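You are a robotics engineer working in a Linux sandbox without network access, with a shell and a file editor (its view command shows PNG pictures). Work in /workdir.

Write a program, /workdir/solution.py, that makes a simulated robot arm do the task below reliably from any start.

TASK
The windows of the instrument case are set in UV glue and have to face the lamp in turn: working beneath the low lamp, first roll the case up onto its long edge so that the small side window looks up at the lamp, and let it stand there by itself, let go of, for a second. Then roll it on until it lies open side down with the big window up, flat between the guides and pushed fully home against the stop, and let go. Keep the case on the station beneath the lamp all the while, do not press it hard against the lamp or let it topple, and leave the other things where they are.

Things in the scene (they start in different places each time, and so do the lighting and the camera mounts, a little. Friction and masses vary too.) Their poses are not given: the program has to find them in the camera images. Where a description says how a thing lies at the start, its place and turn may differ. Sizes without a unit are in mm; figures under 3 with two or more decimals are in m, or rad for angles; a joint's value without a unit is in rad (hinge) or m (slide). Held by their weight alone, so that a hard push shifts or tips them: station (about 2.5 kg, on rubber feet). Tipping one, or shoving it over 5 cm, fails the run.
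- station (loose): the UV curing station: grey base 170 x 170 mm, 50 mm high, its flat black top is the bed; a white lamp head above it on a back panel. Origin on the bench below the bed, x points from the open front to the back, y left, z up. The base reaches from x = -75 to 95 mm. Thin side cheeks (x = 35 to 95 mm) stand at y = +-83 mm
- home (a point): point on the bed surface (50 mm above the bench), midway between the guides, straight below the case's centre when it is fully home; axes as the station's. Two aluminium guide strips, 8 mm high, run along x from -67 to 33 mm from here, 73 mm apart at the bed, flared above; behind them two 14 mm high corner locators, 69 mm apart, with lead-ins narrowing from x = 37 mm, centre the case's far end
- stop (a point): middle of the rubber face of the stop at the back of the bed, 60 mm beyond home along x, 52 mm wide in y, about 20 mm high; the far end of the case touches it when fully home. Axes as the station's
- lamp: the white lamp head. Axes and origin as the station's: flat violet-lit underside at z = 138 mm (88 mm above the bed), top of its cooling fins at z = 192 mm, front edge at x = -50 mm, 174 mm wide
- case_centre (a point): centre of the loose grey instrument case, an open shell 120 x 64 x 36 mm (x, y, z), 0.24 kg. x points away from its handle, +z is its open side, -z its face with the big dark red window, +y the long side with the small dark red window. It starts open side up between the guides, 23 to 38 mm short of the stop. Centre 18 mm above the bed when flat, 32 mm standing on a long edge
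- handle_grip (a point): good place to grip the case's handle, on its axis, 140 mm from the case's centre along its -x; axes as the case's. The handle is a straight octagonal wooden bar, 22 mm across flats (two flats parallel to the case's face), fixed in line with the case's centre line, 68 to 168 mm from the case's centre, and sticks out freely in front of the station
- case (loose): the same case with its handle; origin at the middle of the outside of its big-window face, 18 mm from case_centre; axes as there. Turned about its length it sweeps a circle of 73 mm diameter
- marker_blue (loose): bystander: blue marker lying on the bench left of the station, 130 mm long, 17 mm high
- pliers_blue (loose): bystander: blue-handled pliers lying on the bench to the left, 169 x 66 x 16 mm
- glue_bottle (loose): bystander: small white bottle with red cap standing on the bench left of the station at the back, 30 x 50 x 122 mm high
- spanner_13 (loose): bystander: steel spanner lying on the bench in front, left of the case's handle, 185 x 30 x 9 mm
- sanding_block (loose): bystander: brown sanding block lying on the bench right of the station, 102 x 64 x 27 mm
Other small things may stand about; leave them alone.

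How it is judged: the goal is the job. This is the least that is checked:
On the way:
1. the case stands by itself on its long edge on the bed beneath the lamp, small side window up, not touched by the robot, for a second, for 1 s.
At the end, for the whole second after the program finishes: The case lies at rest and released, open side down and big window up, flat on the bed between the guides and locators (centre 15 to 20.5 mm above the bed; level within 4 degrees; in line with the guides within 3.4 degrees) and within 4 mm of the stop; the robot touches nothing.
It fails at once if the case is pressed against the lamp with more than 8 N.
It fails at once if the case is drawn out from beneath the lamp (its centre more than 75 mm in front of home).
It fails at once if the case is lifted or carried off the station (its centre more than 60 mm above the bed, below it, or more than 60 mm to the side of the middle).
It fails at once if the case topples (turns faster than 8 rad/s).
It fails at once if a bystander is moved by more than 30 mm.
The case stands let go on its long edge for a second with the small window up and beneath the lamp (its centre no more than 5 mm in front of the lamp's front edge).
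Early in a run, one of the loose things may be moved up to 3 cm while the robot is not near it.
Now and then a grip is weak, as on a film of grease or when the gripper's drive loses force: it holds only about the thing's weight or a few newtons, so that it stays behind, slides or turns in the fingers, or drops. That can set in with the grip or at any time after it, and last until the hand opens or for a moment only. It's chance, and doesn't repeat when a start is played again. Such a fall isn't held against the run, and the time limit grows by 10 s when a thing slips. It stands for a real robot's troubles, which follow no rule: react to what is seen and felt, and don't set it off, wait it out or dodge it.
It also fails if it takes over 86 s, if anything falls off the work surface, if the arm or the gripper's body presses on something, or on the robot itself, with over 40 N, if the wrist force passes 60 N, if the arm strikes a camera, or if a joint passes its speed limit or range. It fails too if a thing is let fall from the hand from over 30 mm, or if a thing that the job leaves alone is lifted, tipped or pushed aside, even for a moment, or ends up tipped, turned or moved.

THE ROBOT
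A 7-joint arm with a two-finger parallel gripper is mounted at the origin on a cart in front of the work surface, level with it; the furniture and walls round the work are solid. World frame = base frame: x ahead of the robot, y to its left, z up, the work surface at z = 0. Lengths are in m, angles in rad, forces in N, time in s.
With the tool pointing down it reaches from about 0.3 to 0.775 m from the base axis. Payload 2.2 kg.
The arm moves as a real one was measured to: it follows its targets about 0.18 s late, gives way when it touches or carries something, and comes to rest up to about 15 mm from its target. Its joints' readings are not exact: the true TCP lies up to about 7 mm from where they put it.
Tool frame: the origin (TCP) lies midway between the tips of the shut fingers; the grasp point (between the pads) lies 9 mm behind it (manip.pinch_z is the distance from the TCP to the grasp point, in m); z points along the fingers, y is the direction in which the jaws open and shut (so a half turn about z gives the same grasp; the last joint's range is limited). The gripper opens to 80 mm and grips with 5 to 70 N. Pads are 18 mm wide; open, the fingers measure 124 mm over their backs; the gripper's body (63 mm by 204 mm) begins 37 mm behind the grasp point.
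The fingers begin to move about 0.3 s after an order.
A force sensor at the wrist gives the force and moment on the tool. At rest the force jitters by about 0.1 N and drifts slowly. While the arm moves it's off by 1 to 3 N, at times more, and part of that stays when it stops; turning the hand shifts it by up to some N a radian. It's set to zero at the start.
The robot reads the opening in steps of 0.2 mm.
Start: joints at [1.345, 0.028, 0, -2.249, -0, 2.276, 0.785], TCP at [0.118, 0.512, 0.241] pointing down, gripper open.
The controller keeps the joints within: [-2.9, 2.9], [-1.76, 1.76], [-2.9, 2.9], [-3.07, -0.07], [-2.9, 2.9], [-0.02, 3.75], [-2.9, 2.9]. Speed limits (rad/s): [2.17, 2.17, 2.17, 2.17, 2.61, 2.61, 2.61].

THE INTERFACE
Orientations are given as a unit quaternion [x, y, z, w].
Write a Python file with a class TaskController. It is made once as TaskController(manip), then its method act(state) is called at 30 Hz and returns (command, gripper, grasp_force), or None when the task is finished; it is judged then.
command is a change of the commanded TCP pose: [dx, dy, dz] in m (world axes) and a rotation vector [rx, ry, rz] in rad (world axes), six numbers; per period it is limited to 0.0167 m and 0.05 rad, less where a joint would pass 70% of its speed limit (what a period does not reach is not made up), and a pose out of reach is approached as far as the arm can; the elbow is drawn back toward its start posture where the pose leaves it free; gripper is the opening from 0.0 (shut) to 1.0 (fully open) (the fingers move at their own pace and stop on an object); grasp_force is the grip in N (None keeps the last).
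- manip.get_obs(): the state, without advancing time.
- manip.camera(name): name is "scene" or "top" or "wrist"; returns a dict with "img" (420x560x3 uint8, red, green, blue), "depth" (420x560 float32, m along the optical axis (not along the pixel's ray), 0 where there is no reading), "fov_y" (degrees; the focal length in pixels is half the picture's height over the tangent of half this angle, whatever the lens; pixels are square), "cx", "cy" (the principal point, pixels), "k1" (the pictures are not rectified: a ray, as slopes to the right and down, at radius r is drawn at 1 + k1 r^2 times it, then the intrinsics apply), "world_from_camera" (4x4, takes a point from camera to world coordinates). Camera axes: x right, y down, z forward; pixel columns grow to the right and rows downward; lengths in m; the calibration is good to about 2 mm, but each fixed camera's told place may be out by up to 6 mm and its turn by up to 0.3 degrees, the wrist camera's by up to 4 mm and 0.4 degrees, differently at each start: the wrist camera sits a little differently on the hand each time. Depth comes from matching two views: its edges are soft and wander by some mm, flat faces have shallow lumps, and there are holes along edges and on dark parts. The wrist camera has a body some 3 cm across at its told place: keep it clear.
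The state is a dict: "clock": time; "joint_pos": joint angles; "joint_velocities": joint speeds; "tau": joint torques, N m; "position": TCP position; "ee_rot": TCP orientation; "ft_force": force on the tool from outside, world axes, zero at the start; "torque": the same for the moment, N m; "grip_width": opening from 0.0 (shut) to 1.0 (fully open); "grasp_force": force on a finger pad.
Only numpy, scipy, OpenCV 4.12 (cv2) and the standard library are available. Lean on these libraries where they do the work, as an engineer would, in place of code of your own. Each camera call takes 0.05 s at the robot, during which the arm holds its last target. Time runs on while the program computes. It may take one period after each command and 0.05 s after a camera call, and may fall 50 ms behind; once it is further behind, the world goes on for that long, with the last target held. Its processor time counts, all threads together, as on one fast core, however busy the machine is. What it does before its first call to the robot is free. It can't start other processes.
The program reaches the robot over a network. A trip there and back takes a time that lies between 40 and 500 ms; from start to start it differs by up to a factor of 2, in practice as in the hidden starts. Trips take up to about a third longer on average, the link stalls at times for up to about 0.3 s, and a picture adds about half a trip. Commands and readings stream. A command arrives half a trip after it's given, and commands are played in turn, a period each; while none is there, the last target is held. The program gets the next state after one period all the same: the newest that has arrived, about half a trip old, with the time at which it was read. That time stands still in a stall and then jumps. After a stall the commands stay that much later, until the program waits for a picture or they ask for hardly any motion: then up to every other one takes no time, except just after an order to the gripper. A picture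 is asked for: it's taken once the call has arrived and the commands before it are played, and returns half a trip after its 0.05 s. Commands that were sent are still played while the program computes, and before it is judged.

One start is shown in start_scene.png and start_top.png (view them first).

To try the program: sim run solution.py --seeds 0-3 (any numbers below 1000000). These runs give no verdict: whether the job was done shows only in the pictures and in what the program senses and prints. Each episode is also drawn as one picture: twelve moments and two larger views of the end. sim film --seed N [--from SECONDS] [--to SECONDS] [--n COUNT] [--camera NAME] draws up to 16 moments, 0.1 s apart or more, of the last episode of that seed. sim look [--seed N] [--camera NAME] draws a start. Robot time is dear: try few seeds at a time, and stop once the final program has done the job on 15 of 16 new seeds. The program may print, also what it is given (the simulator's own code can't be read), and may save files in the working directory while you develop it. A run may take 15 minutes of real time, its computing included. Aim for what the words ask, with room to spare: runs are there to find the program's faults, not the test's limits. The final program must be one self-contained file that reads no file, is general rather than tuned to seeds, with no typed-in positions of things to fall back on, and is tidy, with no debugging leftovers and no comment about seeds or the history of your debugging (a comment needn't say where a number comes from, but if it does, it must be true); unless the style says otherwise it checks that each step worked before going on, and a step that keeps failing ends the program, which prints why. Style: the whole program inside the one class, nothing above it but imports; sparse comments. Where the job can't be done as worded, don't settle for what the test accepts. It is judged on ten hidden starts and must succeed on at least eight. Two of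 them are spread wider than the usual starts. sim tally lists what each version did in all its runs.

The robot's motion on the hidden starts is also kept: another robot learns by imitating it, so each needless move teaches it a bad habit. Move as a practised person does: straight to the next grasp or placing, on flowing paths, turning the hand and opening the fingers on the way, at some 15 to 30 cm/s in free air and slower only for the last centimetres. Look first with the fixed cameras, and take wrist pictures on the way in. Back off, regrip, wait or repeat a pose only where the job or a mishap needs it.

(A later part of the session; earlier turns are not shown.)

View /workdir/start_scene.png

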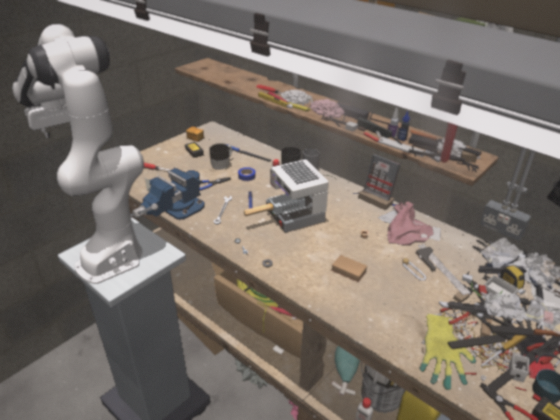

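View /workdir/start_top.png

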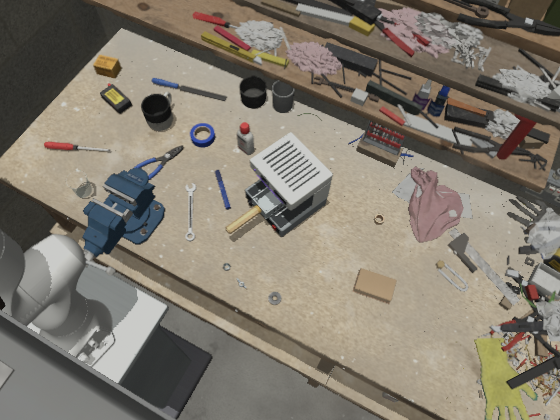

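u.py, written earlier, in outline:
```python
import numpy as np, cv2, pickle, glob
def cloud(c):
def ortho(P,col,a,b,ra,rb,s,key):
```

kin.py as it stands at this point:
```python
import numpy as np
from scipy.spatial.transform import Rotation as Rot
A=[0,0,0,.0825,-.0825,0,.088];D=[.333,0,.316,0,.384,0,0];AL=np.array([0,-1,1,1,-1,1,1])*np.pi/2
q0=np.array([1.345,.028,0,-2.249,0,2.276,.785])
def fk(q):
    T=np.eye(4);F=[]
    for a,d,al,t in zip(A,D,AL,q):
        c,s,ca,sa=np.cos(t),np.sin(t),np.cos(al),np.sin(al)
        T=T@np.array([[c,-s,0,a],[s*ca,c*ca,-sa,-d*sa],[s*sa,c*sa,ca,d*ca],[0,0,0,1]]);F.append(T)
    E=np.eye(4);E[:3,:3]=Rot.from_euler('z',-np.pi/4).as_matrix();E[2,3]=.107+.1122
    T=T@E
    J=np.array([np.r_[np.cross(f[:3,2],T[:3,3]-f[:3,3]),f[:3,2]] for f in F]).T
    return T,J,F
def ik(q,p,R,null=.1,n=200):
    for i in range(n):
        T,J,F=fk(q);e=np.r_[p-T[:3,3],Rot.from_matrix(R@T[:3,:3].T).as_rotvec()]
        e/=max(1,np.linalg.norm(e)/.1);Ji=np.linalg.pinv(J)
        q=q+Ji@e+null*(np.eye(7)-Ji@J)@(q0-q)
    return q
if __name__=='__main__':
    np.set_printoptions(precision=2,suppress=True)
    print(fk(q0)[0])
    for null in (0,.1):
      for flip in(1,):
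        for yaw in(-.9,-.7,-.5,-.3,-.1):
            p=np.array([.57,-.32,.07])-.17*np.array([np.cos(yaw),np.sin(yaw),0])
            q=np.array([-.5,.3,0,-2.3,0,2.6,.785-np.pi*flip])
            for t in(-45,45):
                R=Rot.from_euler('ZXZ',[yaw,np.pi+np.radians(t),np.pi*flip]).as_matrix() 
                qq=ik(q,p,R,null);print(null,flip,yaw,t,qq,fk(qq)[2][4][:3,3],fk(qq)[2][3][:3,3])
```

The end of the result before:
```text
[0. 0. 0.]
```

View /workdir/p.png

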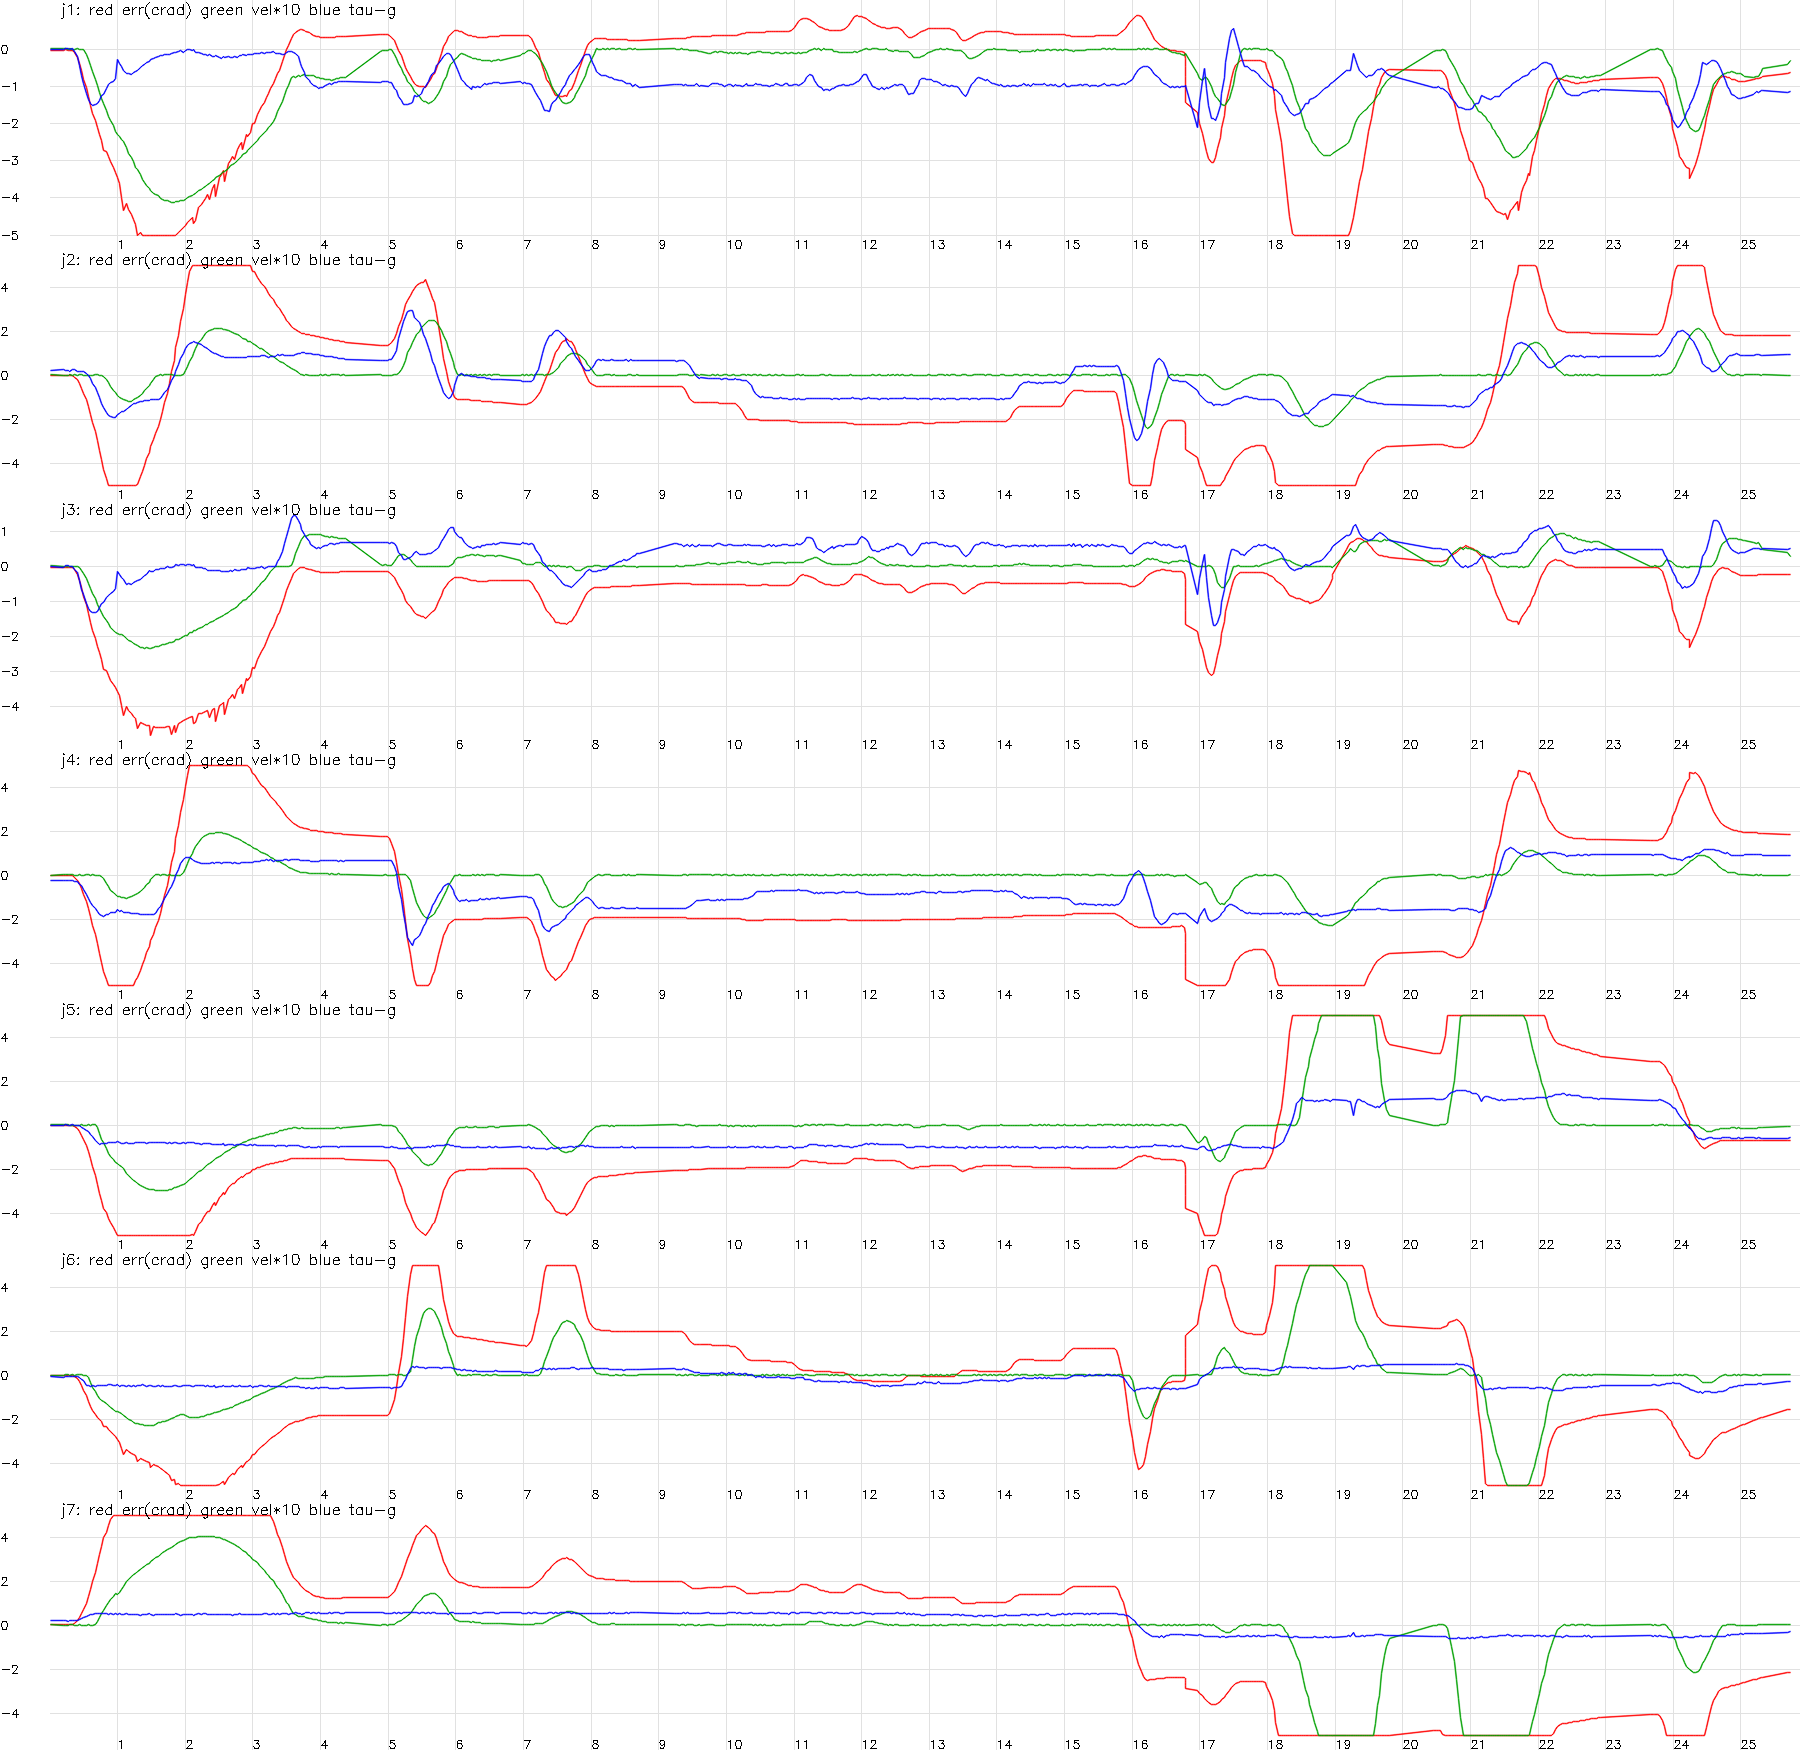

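```bash
cd /workdir; cat > ident2.py <<'E'
exec(open('ident.py').read().split('E=[]')[0])
from scipy.optimize import least_squares
Js=np.array([fk(q)[1] for q in Q]);Ts=np.array([fk(q)[0] for q in Q])
N=np.array([np.linalg.svd(J)[2][-1] for J in Js]);N*=np.sign(N[:,2:3])
bad=np.zeros(len(t),bool)
for i in np.where(abs(np.diff(t)-1/30)>.02)[0]: bad[max(0,i-3):i+25]=True
for dl in (3,4,5,6):
  E=np.array([ik(Q[i],log[max(0,i-dl)][1],Rot.from_quat(log[max(0,i-dl)][2]).as_matrix(),0,3)-Q[i] for i in range(len(t))])
  def res(x,full=False):
    J=Js.copy(); r=-Ts[:,:3,2]*x[18]
    J[:,:3]+=np.cross(J[:,3:].transpose(0,2,1),r[:,None]).transpose(0,2,1)
    K=np.diag(x[:7])+np.einsum('nai,a,naj->nij',J,np.repeat(x[14:16],3),J)
    Dm=np.diag(x[7:14])+np.einsum('nai,a,naj->nij',J,np.repeat(x[16:18],3),J)
    r=TA-G-x[19:26]-np.einsum('nij,nj->ni',K,E)+np.einsum('nij,nj->ni',Dm,V)
    kn=np.einsum('nij,nj->ni',K,N);a=(r*kn).sum(1)/(kn*kn).sum(1)
    r=r-a[:,None]*kn
    return (r,a) if full else r[~bad].ravel()
  x0=np.r_[40,30,50,25,35,25,10,4,6,5,5,3,2,1,750,15,37,2,.11,np.zeros(7)]
  s=least_squares(res,x0,loss='soft_l1',f_scale=.1);print(dl,np.std(res(x0)),np.std(s.fun),s.x)
  if dl==4: r,a=res(s.x,True);QD=Q+E+N*a[:,None];rr=r
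cv2.imwrite('p.png',plot([('qd',t,QD[:,[0,2]]),('res',t,np.clip(rr,-1,1)),('null comp of q0-qd; qd3',t,np.c_[((q0-QD)*N).sum(1),QD[:,2]]),('null vel',t,np.clip((V*N).sum(1),-.2,.2))],H=300))
E
python3 ident2.py
```

View /workdir/p.png

```text
[0. 0. 0.]
3 4.49539287613616 0.28239248130284544 [ -0.978  14.606   1.103  32.591  26.523  13.311  11.579   2.354   0.522  -2.402   9.272   4.264   2.383   2.369 177.286   5.965  32.722   1.793   0.128
  -0.934  -0.09    0.605  -0.18   -0.237  -0.156   0.248]
4 3.651436717772635 0.25796025155333513 [ -1.537  16.424   1.714  31.099  29.801  17.272  11.873   2.279   1.76   -2.418   8.773   4.594   3.072   2.297 248.592   8.365  40.257   2.081   0.121
  -0.91   -0.038   0.64   -0.165  -0.199  -0.139   0.249]
5 2.8018573510624654 0.2298371591384285 [ -2.094  19.849   2.38   28.91   31.086  20.205  11.553   2.218   3.479  -2.502   7.96    4.333   3.258   2.065 318.192  10.655  44.138   2.172   0.117
  -0.889   0.048   0.667  -0.163  -0.169  -0.116   0.247]
6 1.9581975690756694 0.20285585113067076 [ -2.382  23.662   2.728  26.795  30.812  21.712  10.93    2.198   4.865  -2.531   7.013   3.706   2.909   1.771 368.171  12.493  42.559   2.036   0.113
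  -0.875   0.143   0.689  -0.17   -0.154  -0.09    0.243]
```

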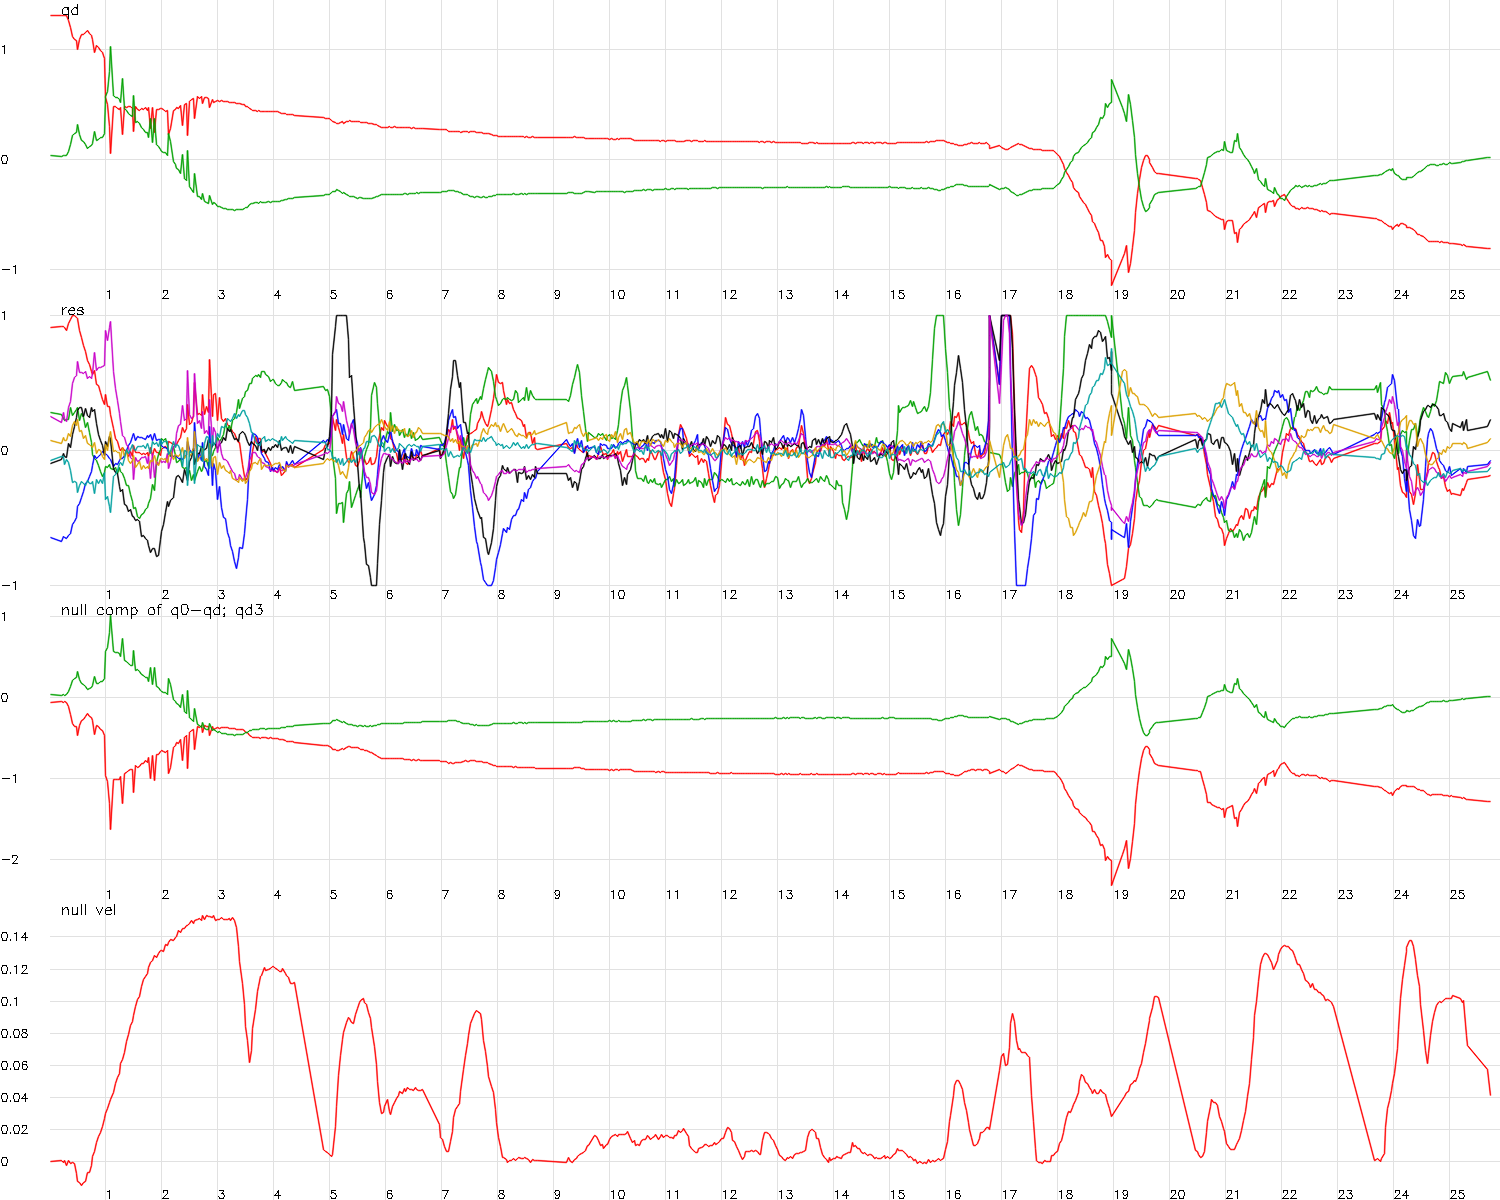

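```bash
cd /workdir; sed -i 's/for dl in (3,4,5,6)/for dl in (7,8,9,10)/; s/if dl==4/if dl==8/; s/s=least_squares(res,x0,/s=least_squares(lambda x:np.r_[res(x),100*(x-x0)[[0,2]]],x0,/' ident2.py; python3 ident2.py
```

View /workdir/p.png

```text
[0. 0. 0.]
7 1.149222586695479 0.2636826438347741 [ 40.     35.125  50.     26.078  31.119  22.361  10.284   5.15    7.059   5.091   6.372   2.888   2.101   1.337 335.045  12.013  29.224   1.548   0.074
  -0.058   0.308  -0.062  -0.204  -0.067  -0.035   0.229]
8 0.586409616048034 0.2360851125587144 [ 40.     38.418  50.     27.557  29.411  21.622  11.057   3.624   6.696   1.21    5.943   1.739   1.35    1.143 297.341  10.894  18.089   1.027   0.062
  -0.123   0.338  -0.013  -0.195  -0.133  -0.05    0.222]
9 0.9677682820035416 0.24176081020248777 [ 40.     39.471  50.     29.006  29.281  20.883  11.767   2.485   5.531  -1.132   5.206   0.808   0.601   0.857 260.184   9.378   7.549   0.573   0.055
  -0.214   0.323   0.053  -0.185  -0.168  -0.069   0.22 ]
10 1.7689252299837022 0.2605815093295171 [ 40.     39.697  50.     29.915  30.982  20.412  12.26    1.231   4.194  -2.896   4.249  -0.048  -0.116   0.482 236.907   8.294  -1.17    0.253   0.054
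  -0.363   0.298   0.204  -0.176  -0.171  -0.091   0.225]
```

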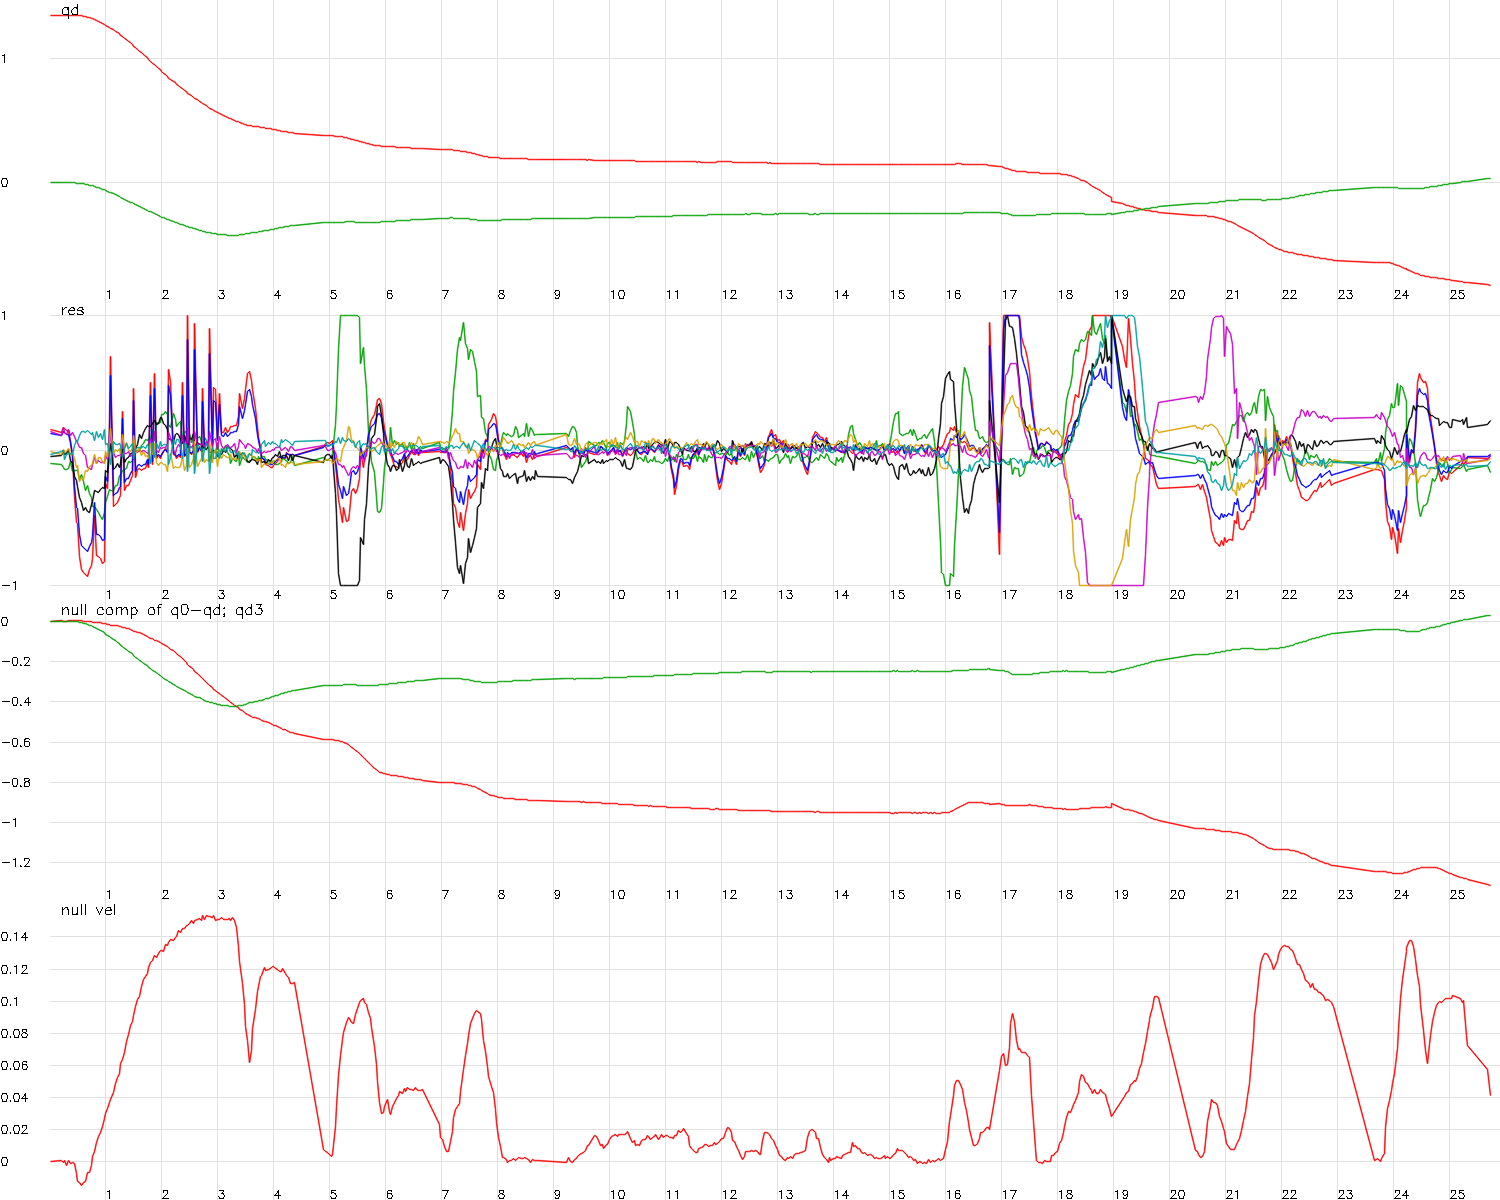

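```bash
cd /workdir; sed -i 's/for dl in (7,8,9,10)/bad|=np.convolve(abs(V[:,[1,3,4,5,6]]).max(1)>.04,np.ones(13),"same")>0\nprint((~bad).sum())\nfor dl in (7,8)/; s/\[\[0,2\]\]\],x0/[[0,2,7,8,9,10,11,12,13,16,17]]],x0/' ident2.py; python3 ident2.py; python3 -c "
exec(open('ident.py').read().split('E=[]')[0])
for j in range(7):
    print(j,[np.median((TA-G)[(V[:,j]*s>.03)&(V[:,j]*s<.3),j]) for s in(1,-1)])
for n,c,s in pics:
    if n=='wrist':
        T=np.eye(4);T[:3,:3]=Rot.from_quat(s['ee_rot']).as_matrix();T[:3,3]=s['position'];H=np.linalg.inv(T)@c['world_from_camera'];print(H[:3,3]*1e3,Rot.from_matrix(H[:3,:3]).as_rotvec())
" 2>/dev/null
```

```text
[0. 0. 0.]
208
7 0.2706997396360884 0.05133916587537378 [ 40.     30.709  50.     26.26   34.457  24.695  11.609   4.      6.      5.      5.      3.      2.      1.    379.781  14.157  37.      2.      0.101
  -0.387   0.256   0.26   -0.176  -0.055  -0.056   0.219]
8 0.26343188173368076 0.04692741233909846 [ 40.     30.34   50.     25.939  34.377  24.767  11.517   4.      6.      5.      5.      3.      2.      1.    386.246  14.37   37.      2.      0.1
  -0.384   0.258   0.258  -0.181  -0.055  -0.051   0.22 ]
[0. 0. 0.]
0 [np.float64(nan), np.float64(-0.9344365923436166)]
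1 [np.float64(0.8711458833029955), np.float64(-1.2333443806289939)]
2 [np.float64(0.569083944763086), np.float64(-0.12501631175410255)]
3 [np.float64(0.6850951760443849), np.float64(-1.7416771267026423)]
4 [np.float64(1.2364875846089922), np.float64(-0.9129612186161349)]
5 [np.float64(0.3299823310198423), np.float64(-0.5132973379850234)]
6 [np.float64(0.51823651034258), np.float64(-0.5284557127686014)]
[ 78.904  16.329 -92.162] [-0.292 -0.293  1.551]
[ 78.975  16.344 -92.216] [-0.292 -0.293  1.551]
[ 78.876  16.048 -92.253] [-0.292 -0.293  1.551]
[ 78.986  16.349 -92.15 ] [-0.293 -0.293  1.551]
[ 78.969  16.255 -92.125] [-0.293 -0.292  1.551]
[ 78.987  16.327 -92.136] [-0.293 -0.292  1.552]
```

```bash
cd /workdir; cat > v.py <<'E'
from u import *
from scipy.spatial.transform import Rotation as Rot
np.set_printoptions(precision=2,suppress=True,linewidth=160)
rows=[]
def grid(im,ra,rb,s,st=.01):
    for x in np.arange(np.ceil(ra[0]/st),ra[1]/st):
        u=int((x*st-ra[0])*s); im[:,u:u+1]=np.maximum(im[:,u:u+1],130 if x==0 else 50)
    for y in np.arange(np.ceil(rb[0]/st),rb[1]/st):
        v=int((rb[1]-y*st)*s); im[v:v+1]=np.maximum(im[v:v+1],130 if y==0 else 50)
    return im
if __name__=='__main__':
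  for f in sorted(glob.glob('d/p*.pkl')):
    d=pickle.load(open(f,'rb')); c=d['wrist']; P,ok=cloud(c); s=d['st']
    H=Rot.from_quat(s['ee_rot']).inv().apply(P[ok]-s['position']); col=np.clip(c['img'][ok].astype(int)*2+60,0,255).astype(np.uint8)
    k=(abs(H[:,0])<.03)&(H[:,2]<.02); H=H[k];col=col[k]
    a=grid(ortho(H,col,1,2,(-.07,.07),(-.04,.01),6000,H[:,0]),(-.07,.07),(-.04,.01),6000)
    b=grid(ortho(H,col,0,2,(-.025,.025),(-.04,.01),6000,H[:,1]),(-.025,.025),(-.04,.01),6000)
    rows.append(np.hstack([a[:299],b[:299],cv2.resize(c['img'][300:,:480,::-1],(800,299))]))
  cv2.imwrite('m.png',np.vstack(rows))
E
python3 v.py
```

View /workdir/m.png

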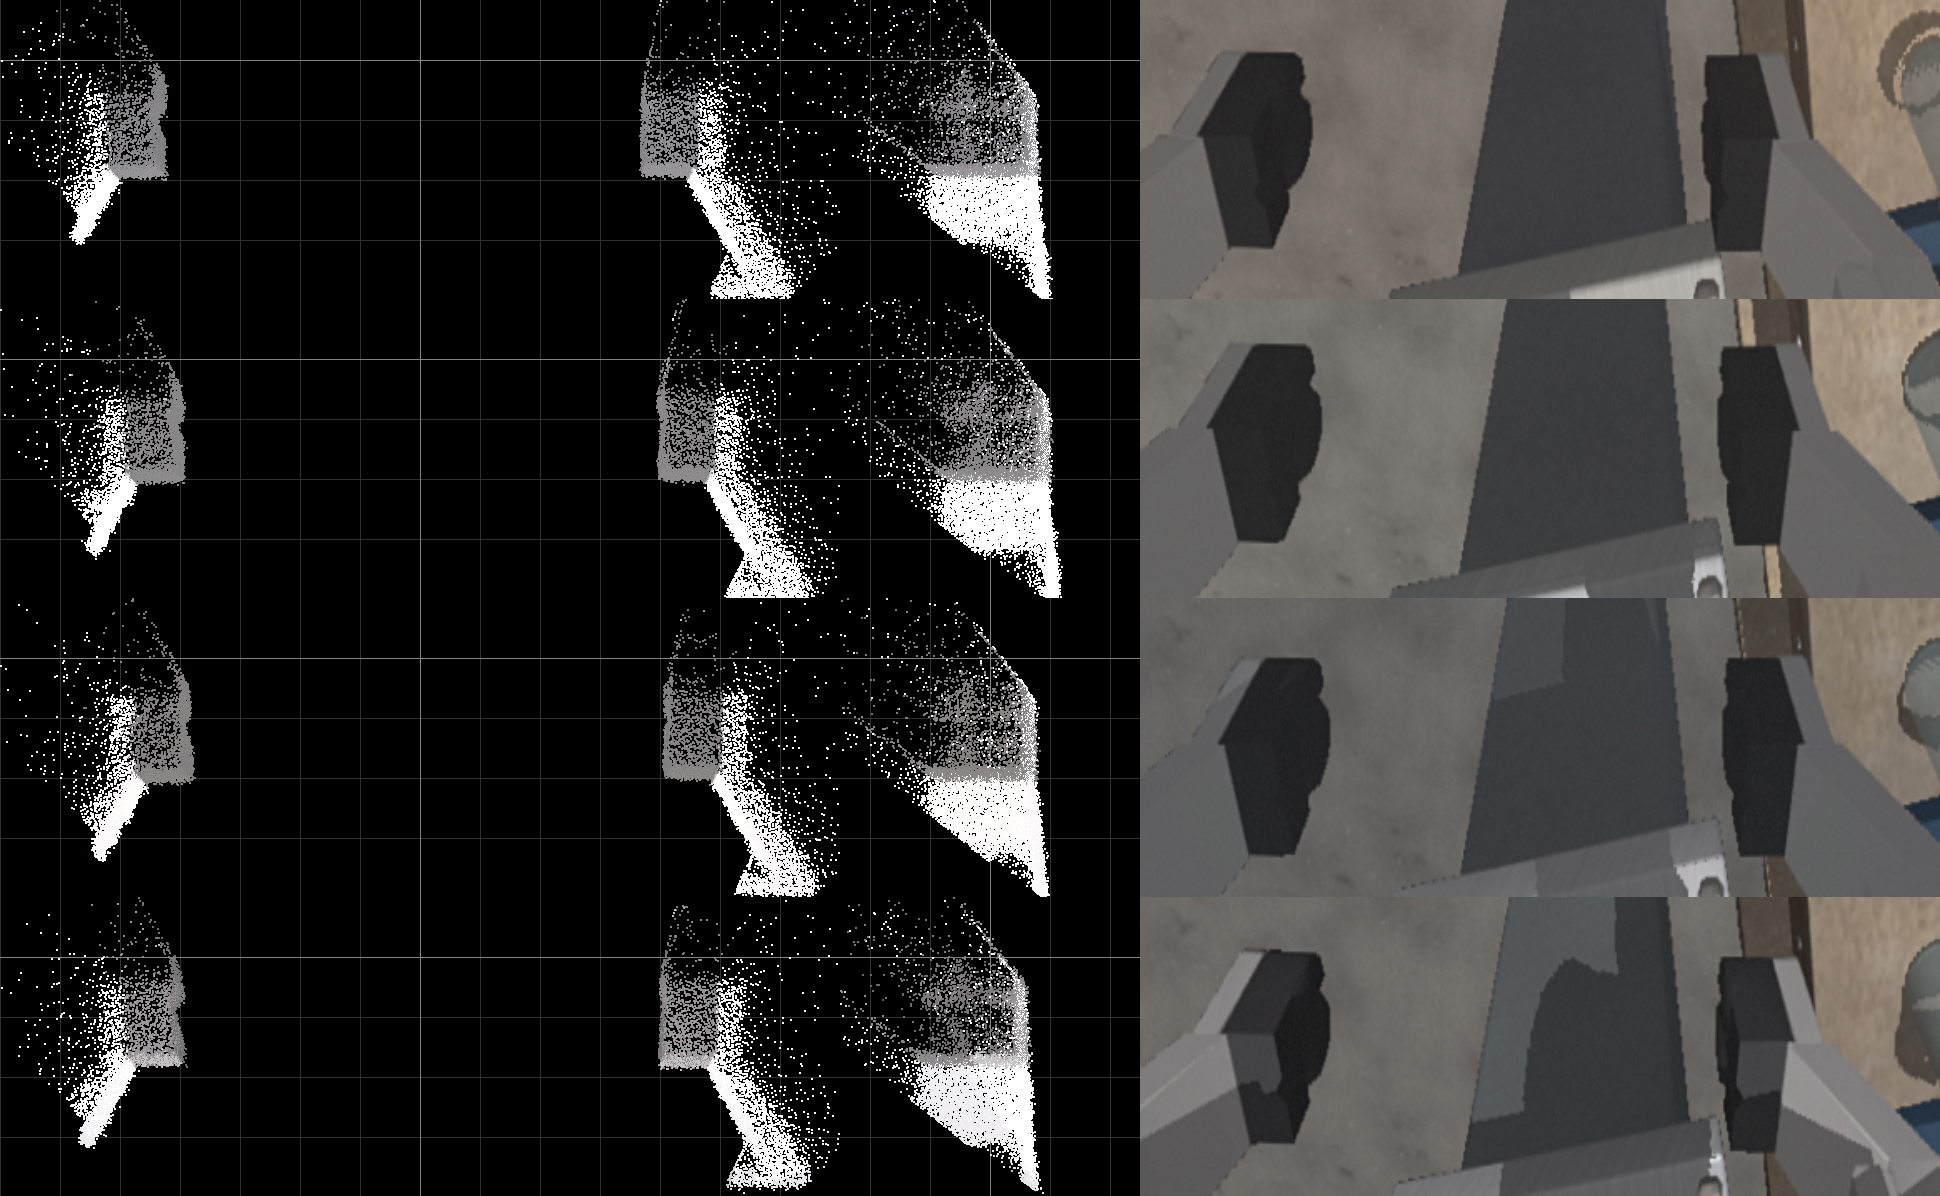

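```bash
cd /workdir; cat > armsim.py <<'E'
from kin import *
import pickle,glob
m=[4.970684,.646926,3.228604,3.587895,1.225946,1.666555,.735522,.76]
cm=[[.003875,.002081,-.04762],[-.003141,-.02872,.003495],[.027518,.039252,-.066502],[-.05317,.104419,.027454],[-.011953,.041065,-.038437],[.060149,-.014117,-.010517],[.010517,-.004252,.061597],[-.007,.007,.137]]
def mass(F):
    F=F+[F[-1]];M=np.eye(7)*.1
    Z=np.array([f[:3,2] for f in F[:7]]);O=np.array([f[:3,3] for f in F[:7]])
    for i in range(8):
        p=F[i][:3,:3]@cm[i]+F[i][:3,3];k=(np.arange(7)<=i)[:,None]
        Jv=np.cross(Z,p-O)*k;Jw=Z*k;M+=m[i]*Jv@Jv.T+.004*m[i]*Jw@Jw.T
    return M
class Arm:
    def __init__(s,q,delay=7,fs=1,w=(0,1,1,1,1,1,0),kn=.03):
        s.q=q.copy();s.qd=q.copy();s.v=np.zeros(7);T=fk(q)[0];s.p=T[:3,3].copy();s.R=Rot.from_matrix(T[:3,:3]);s.fifo=[np.zeros(6)]*delay;s.t=0
        s.f=np.array([.8,1.05,.6,1.2,1.07,.42,.52])*fs;s.b=np.array([-.1,-.44,0,-.35,.2,-.04,-.22]);s.w=np.array(w);s.kn=kn
    def obs(s):
        T=fk(s.q)[0];return dict(clock=s.t,joint_pos=s.q.copy(),joint_velocities=s.v.copy(),position=T[:3,3],ee_rot=Rot.from_matrix(T[:3,:3]).as_quat(),ft_force=np.zeros(3),torque=np.zeros(3),grip_width=1.,grasp_force=0.)
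    def step(s,c):
        s.fifo.append(np.array(c));c=s.fifo.pop(0);s.p=s.p+c[:3];s.R=Rot.from_rotvec(c[3:])*s.R
        J=fk(s.qd)[1];n=np.linalg.svd(J)[2][-1];q1=s.qd.copy()
        s.qd=ik(s.qd+s.kn*n*(n@(s.w*(q0-s.qd))),s.p,s.R.as_matrix(),0,2)
        T,J,F=fk(s.q);J=J.copy();J[:3]+=np.cross(J[3:].T,-.1122*T[:3,2]).T
        K=np.diag([40,30,50,25,35,25,10.])+J.T@np.diag([400]*3+[15]*3)@J;Dm=np.diag([4,6,5,5,3,2,1.])+J.T@np.diag([37]*3+[2]*3)@J;M=mass(F)
        h=1/240;Aa=M/h+Dm
        for i in range(8):
            b=M@s.v/h+K@(q1+(s.qd-q1)*(i+1)/8-s.q)-s.b
            for it in range(8):
                for j in range(7):
                    r=b[j]-Aa[j]@s.v+Aa[j,j]*s.v[j];s.v[j]=np.sign(r)*max(0,abs(r)-s.f[j])/Aa[j,j]
            s.q+=s.v*h
        s.t+=1/30
if __name__=='__main__':
    from u import *
    log,pics=pickle.load(open(sorted(glob.glob('d/q*'))[1],'rb'))
    a=Arm(log[0][0]['joint_pos']);p,R=a.p,a.R;o=[]
    for st,pp,qq in log:
        o.append(a.obs());RR=Rot.from_quat(qq);a.step(np.r_[pp-p,(RR*R.inv()).as_rotvec()]);p,R=pp,RR
    t=np.arange(len(log))/30;C=np.array([l[1] for l in log]);S=[]
    for i in range(3): S.append(('xyz'[i],t,np.clip(1e3*np.c_[[l[0]['position'][i] for l in log]-C[:,i],[x['position'][i] for x in o]-C[:,i]],-15,15)))
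    S.append(('q3',t,np.c_[[l[0]['joint_pos'][2] for l in log],[x['joint_pos'][2] for x in o]]))
    cv2.imwrite('p.png',plot(S))
E
time python3 armsim.py
```

View /workdir/p.png

```text

real	0m10.698s
user	0m10.653s
sys	0m0.355s
```

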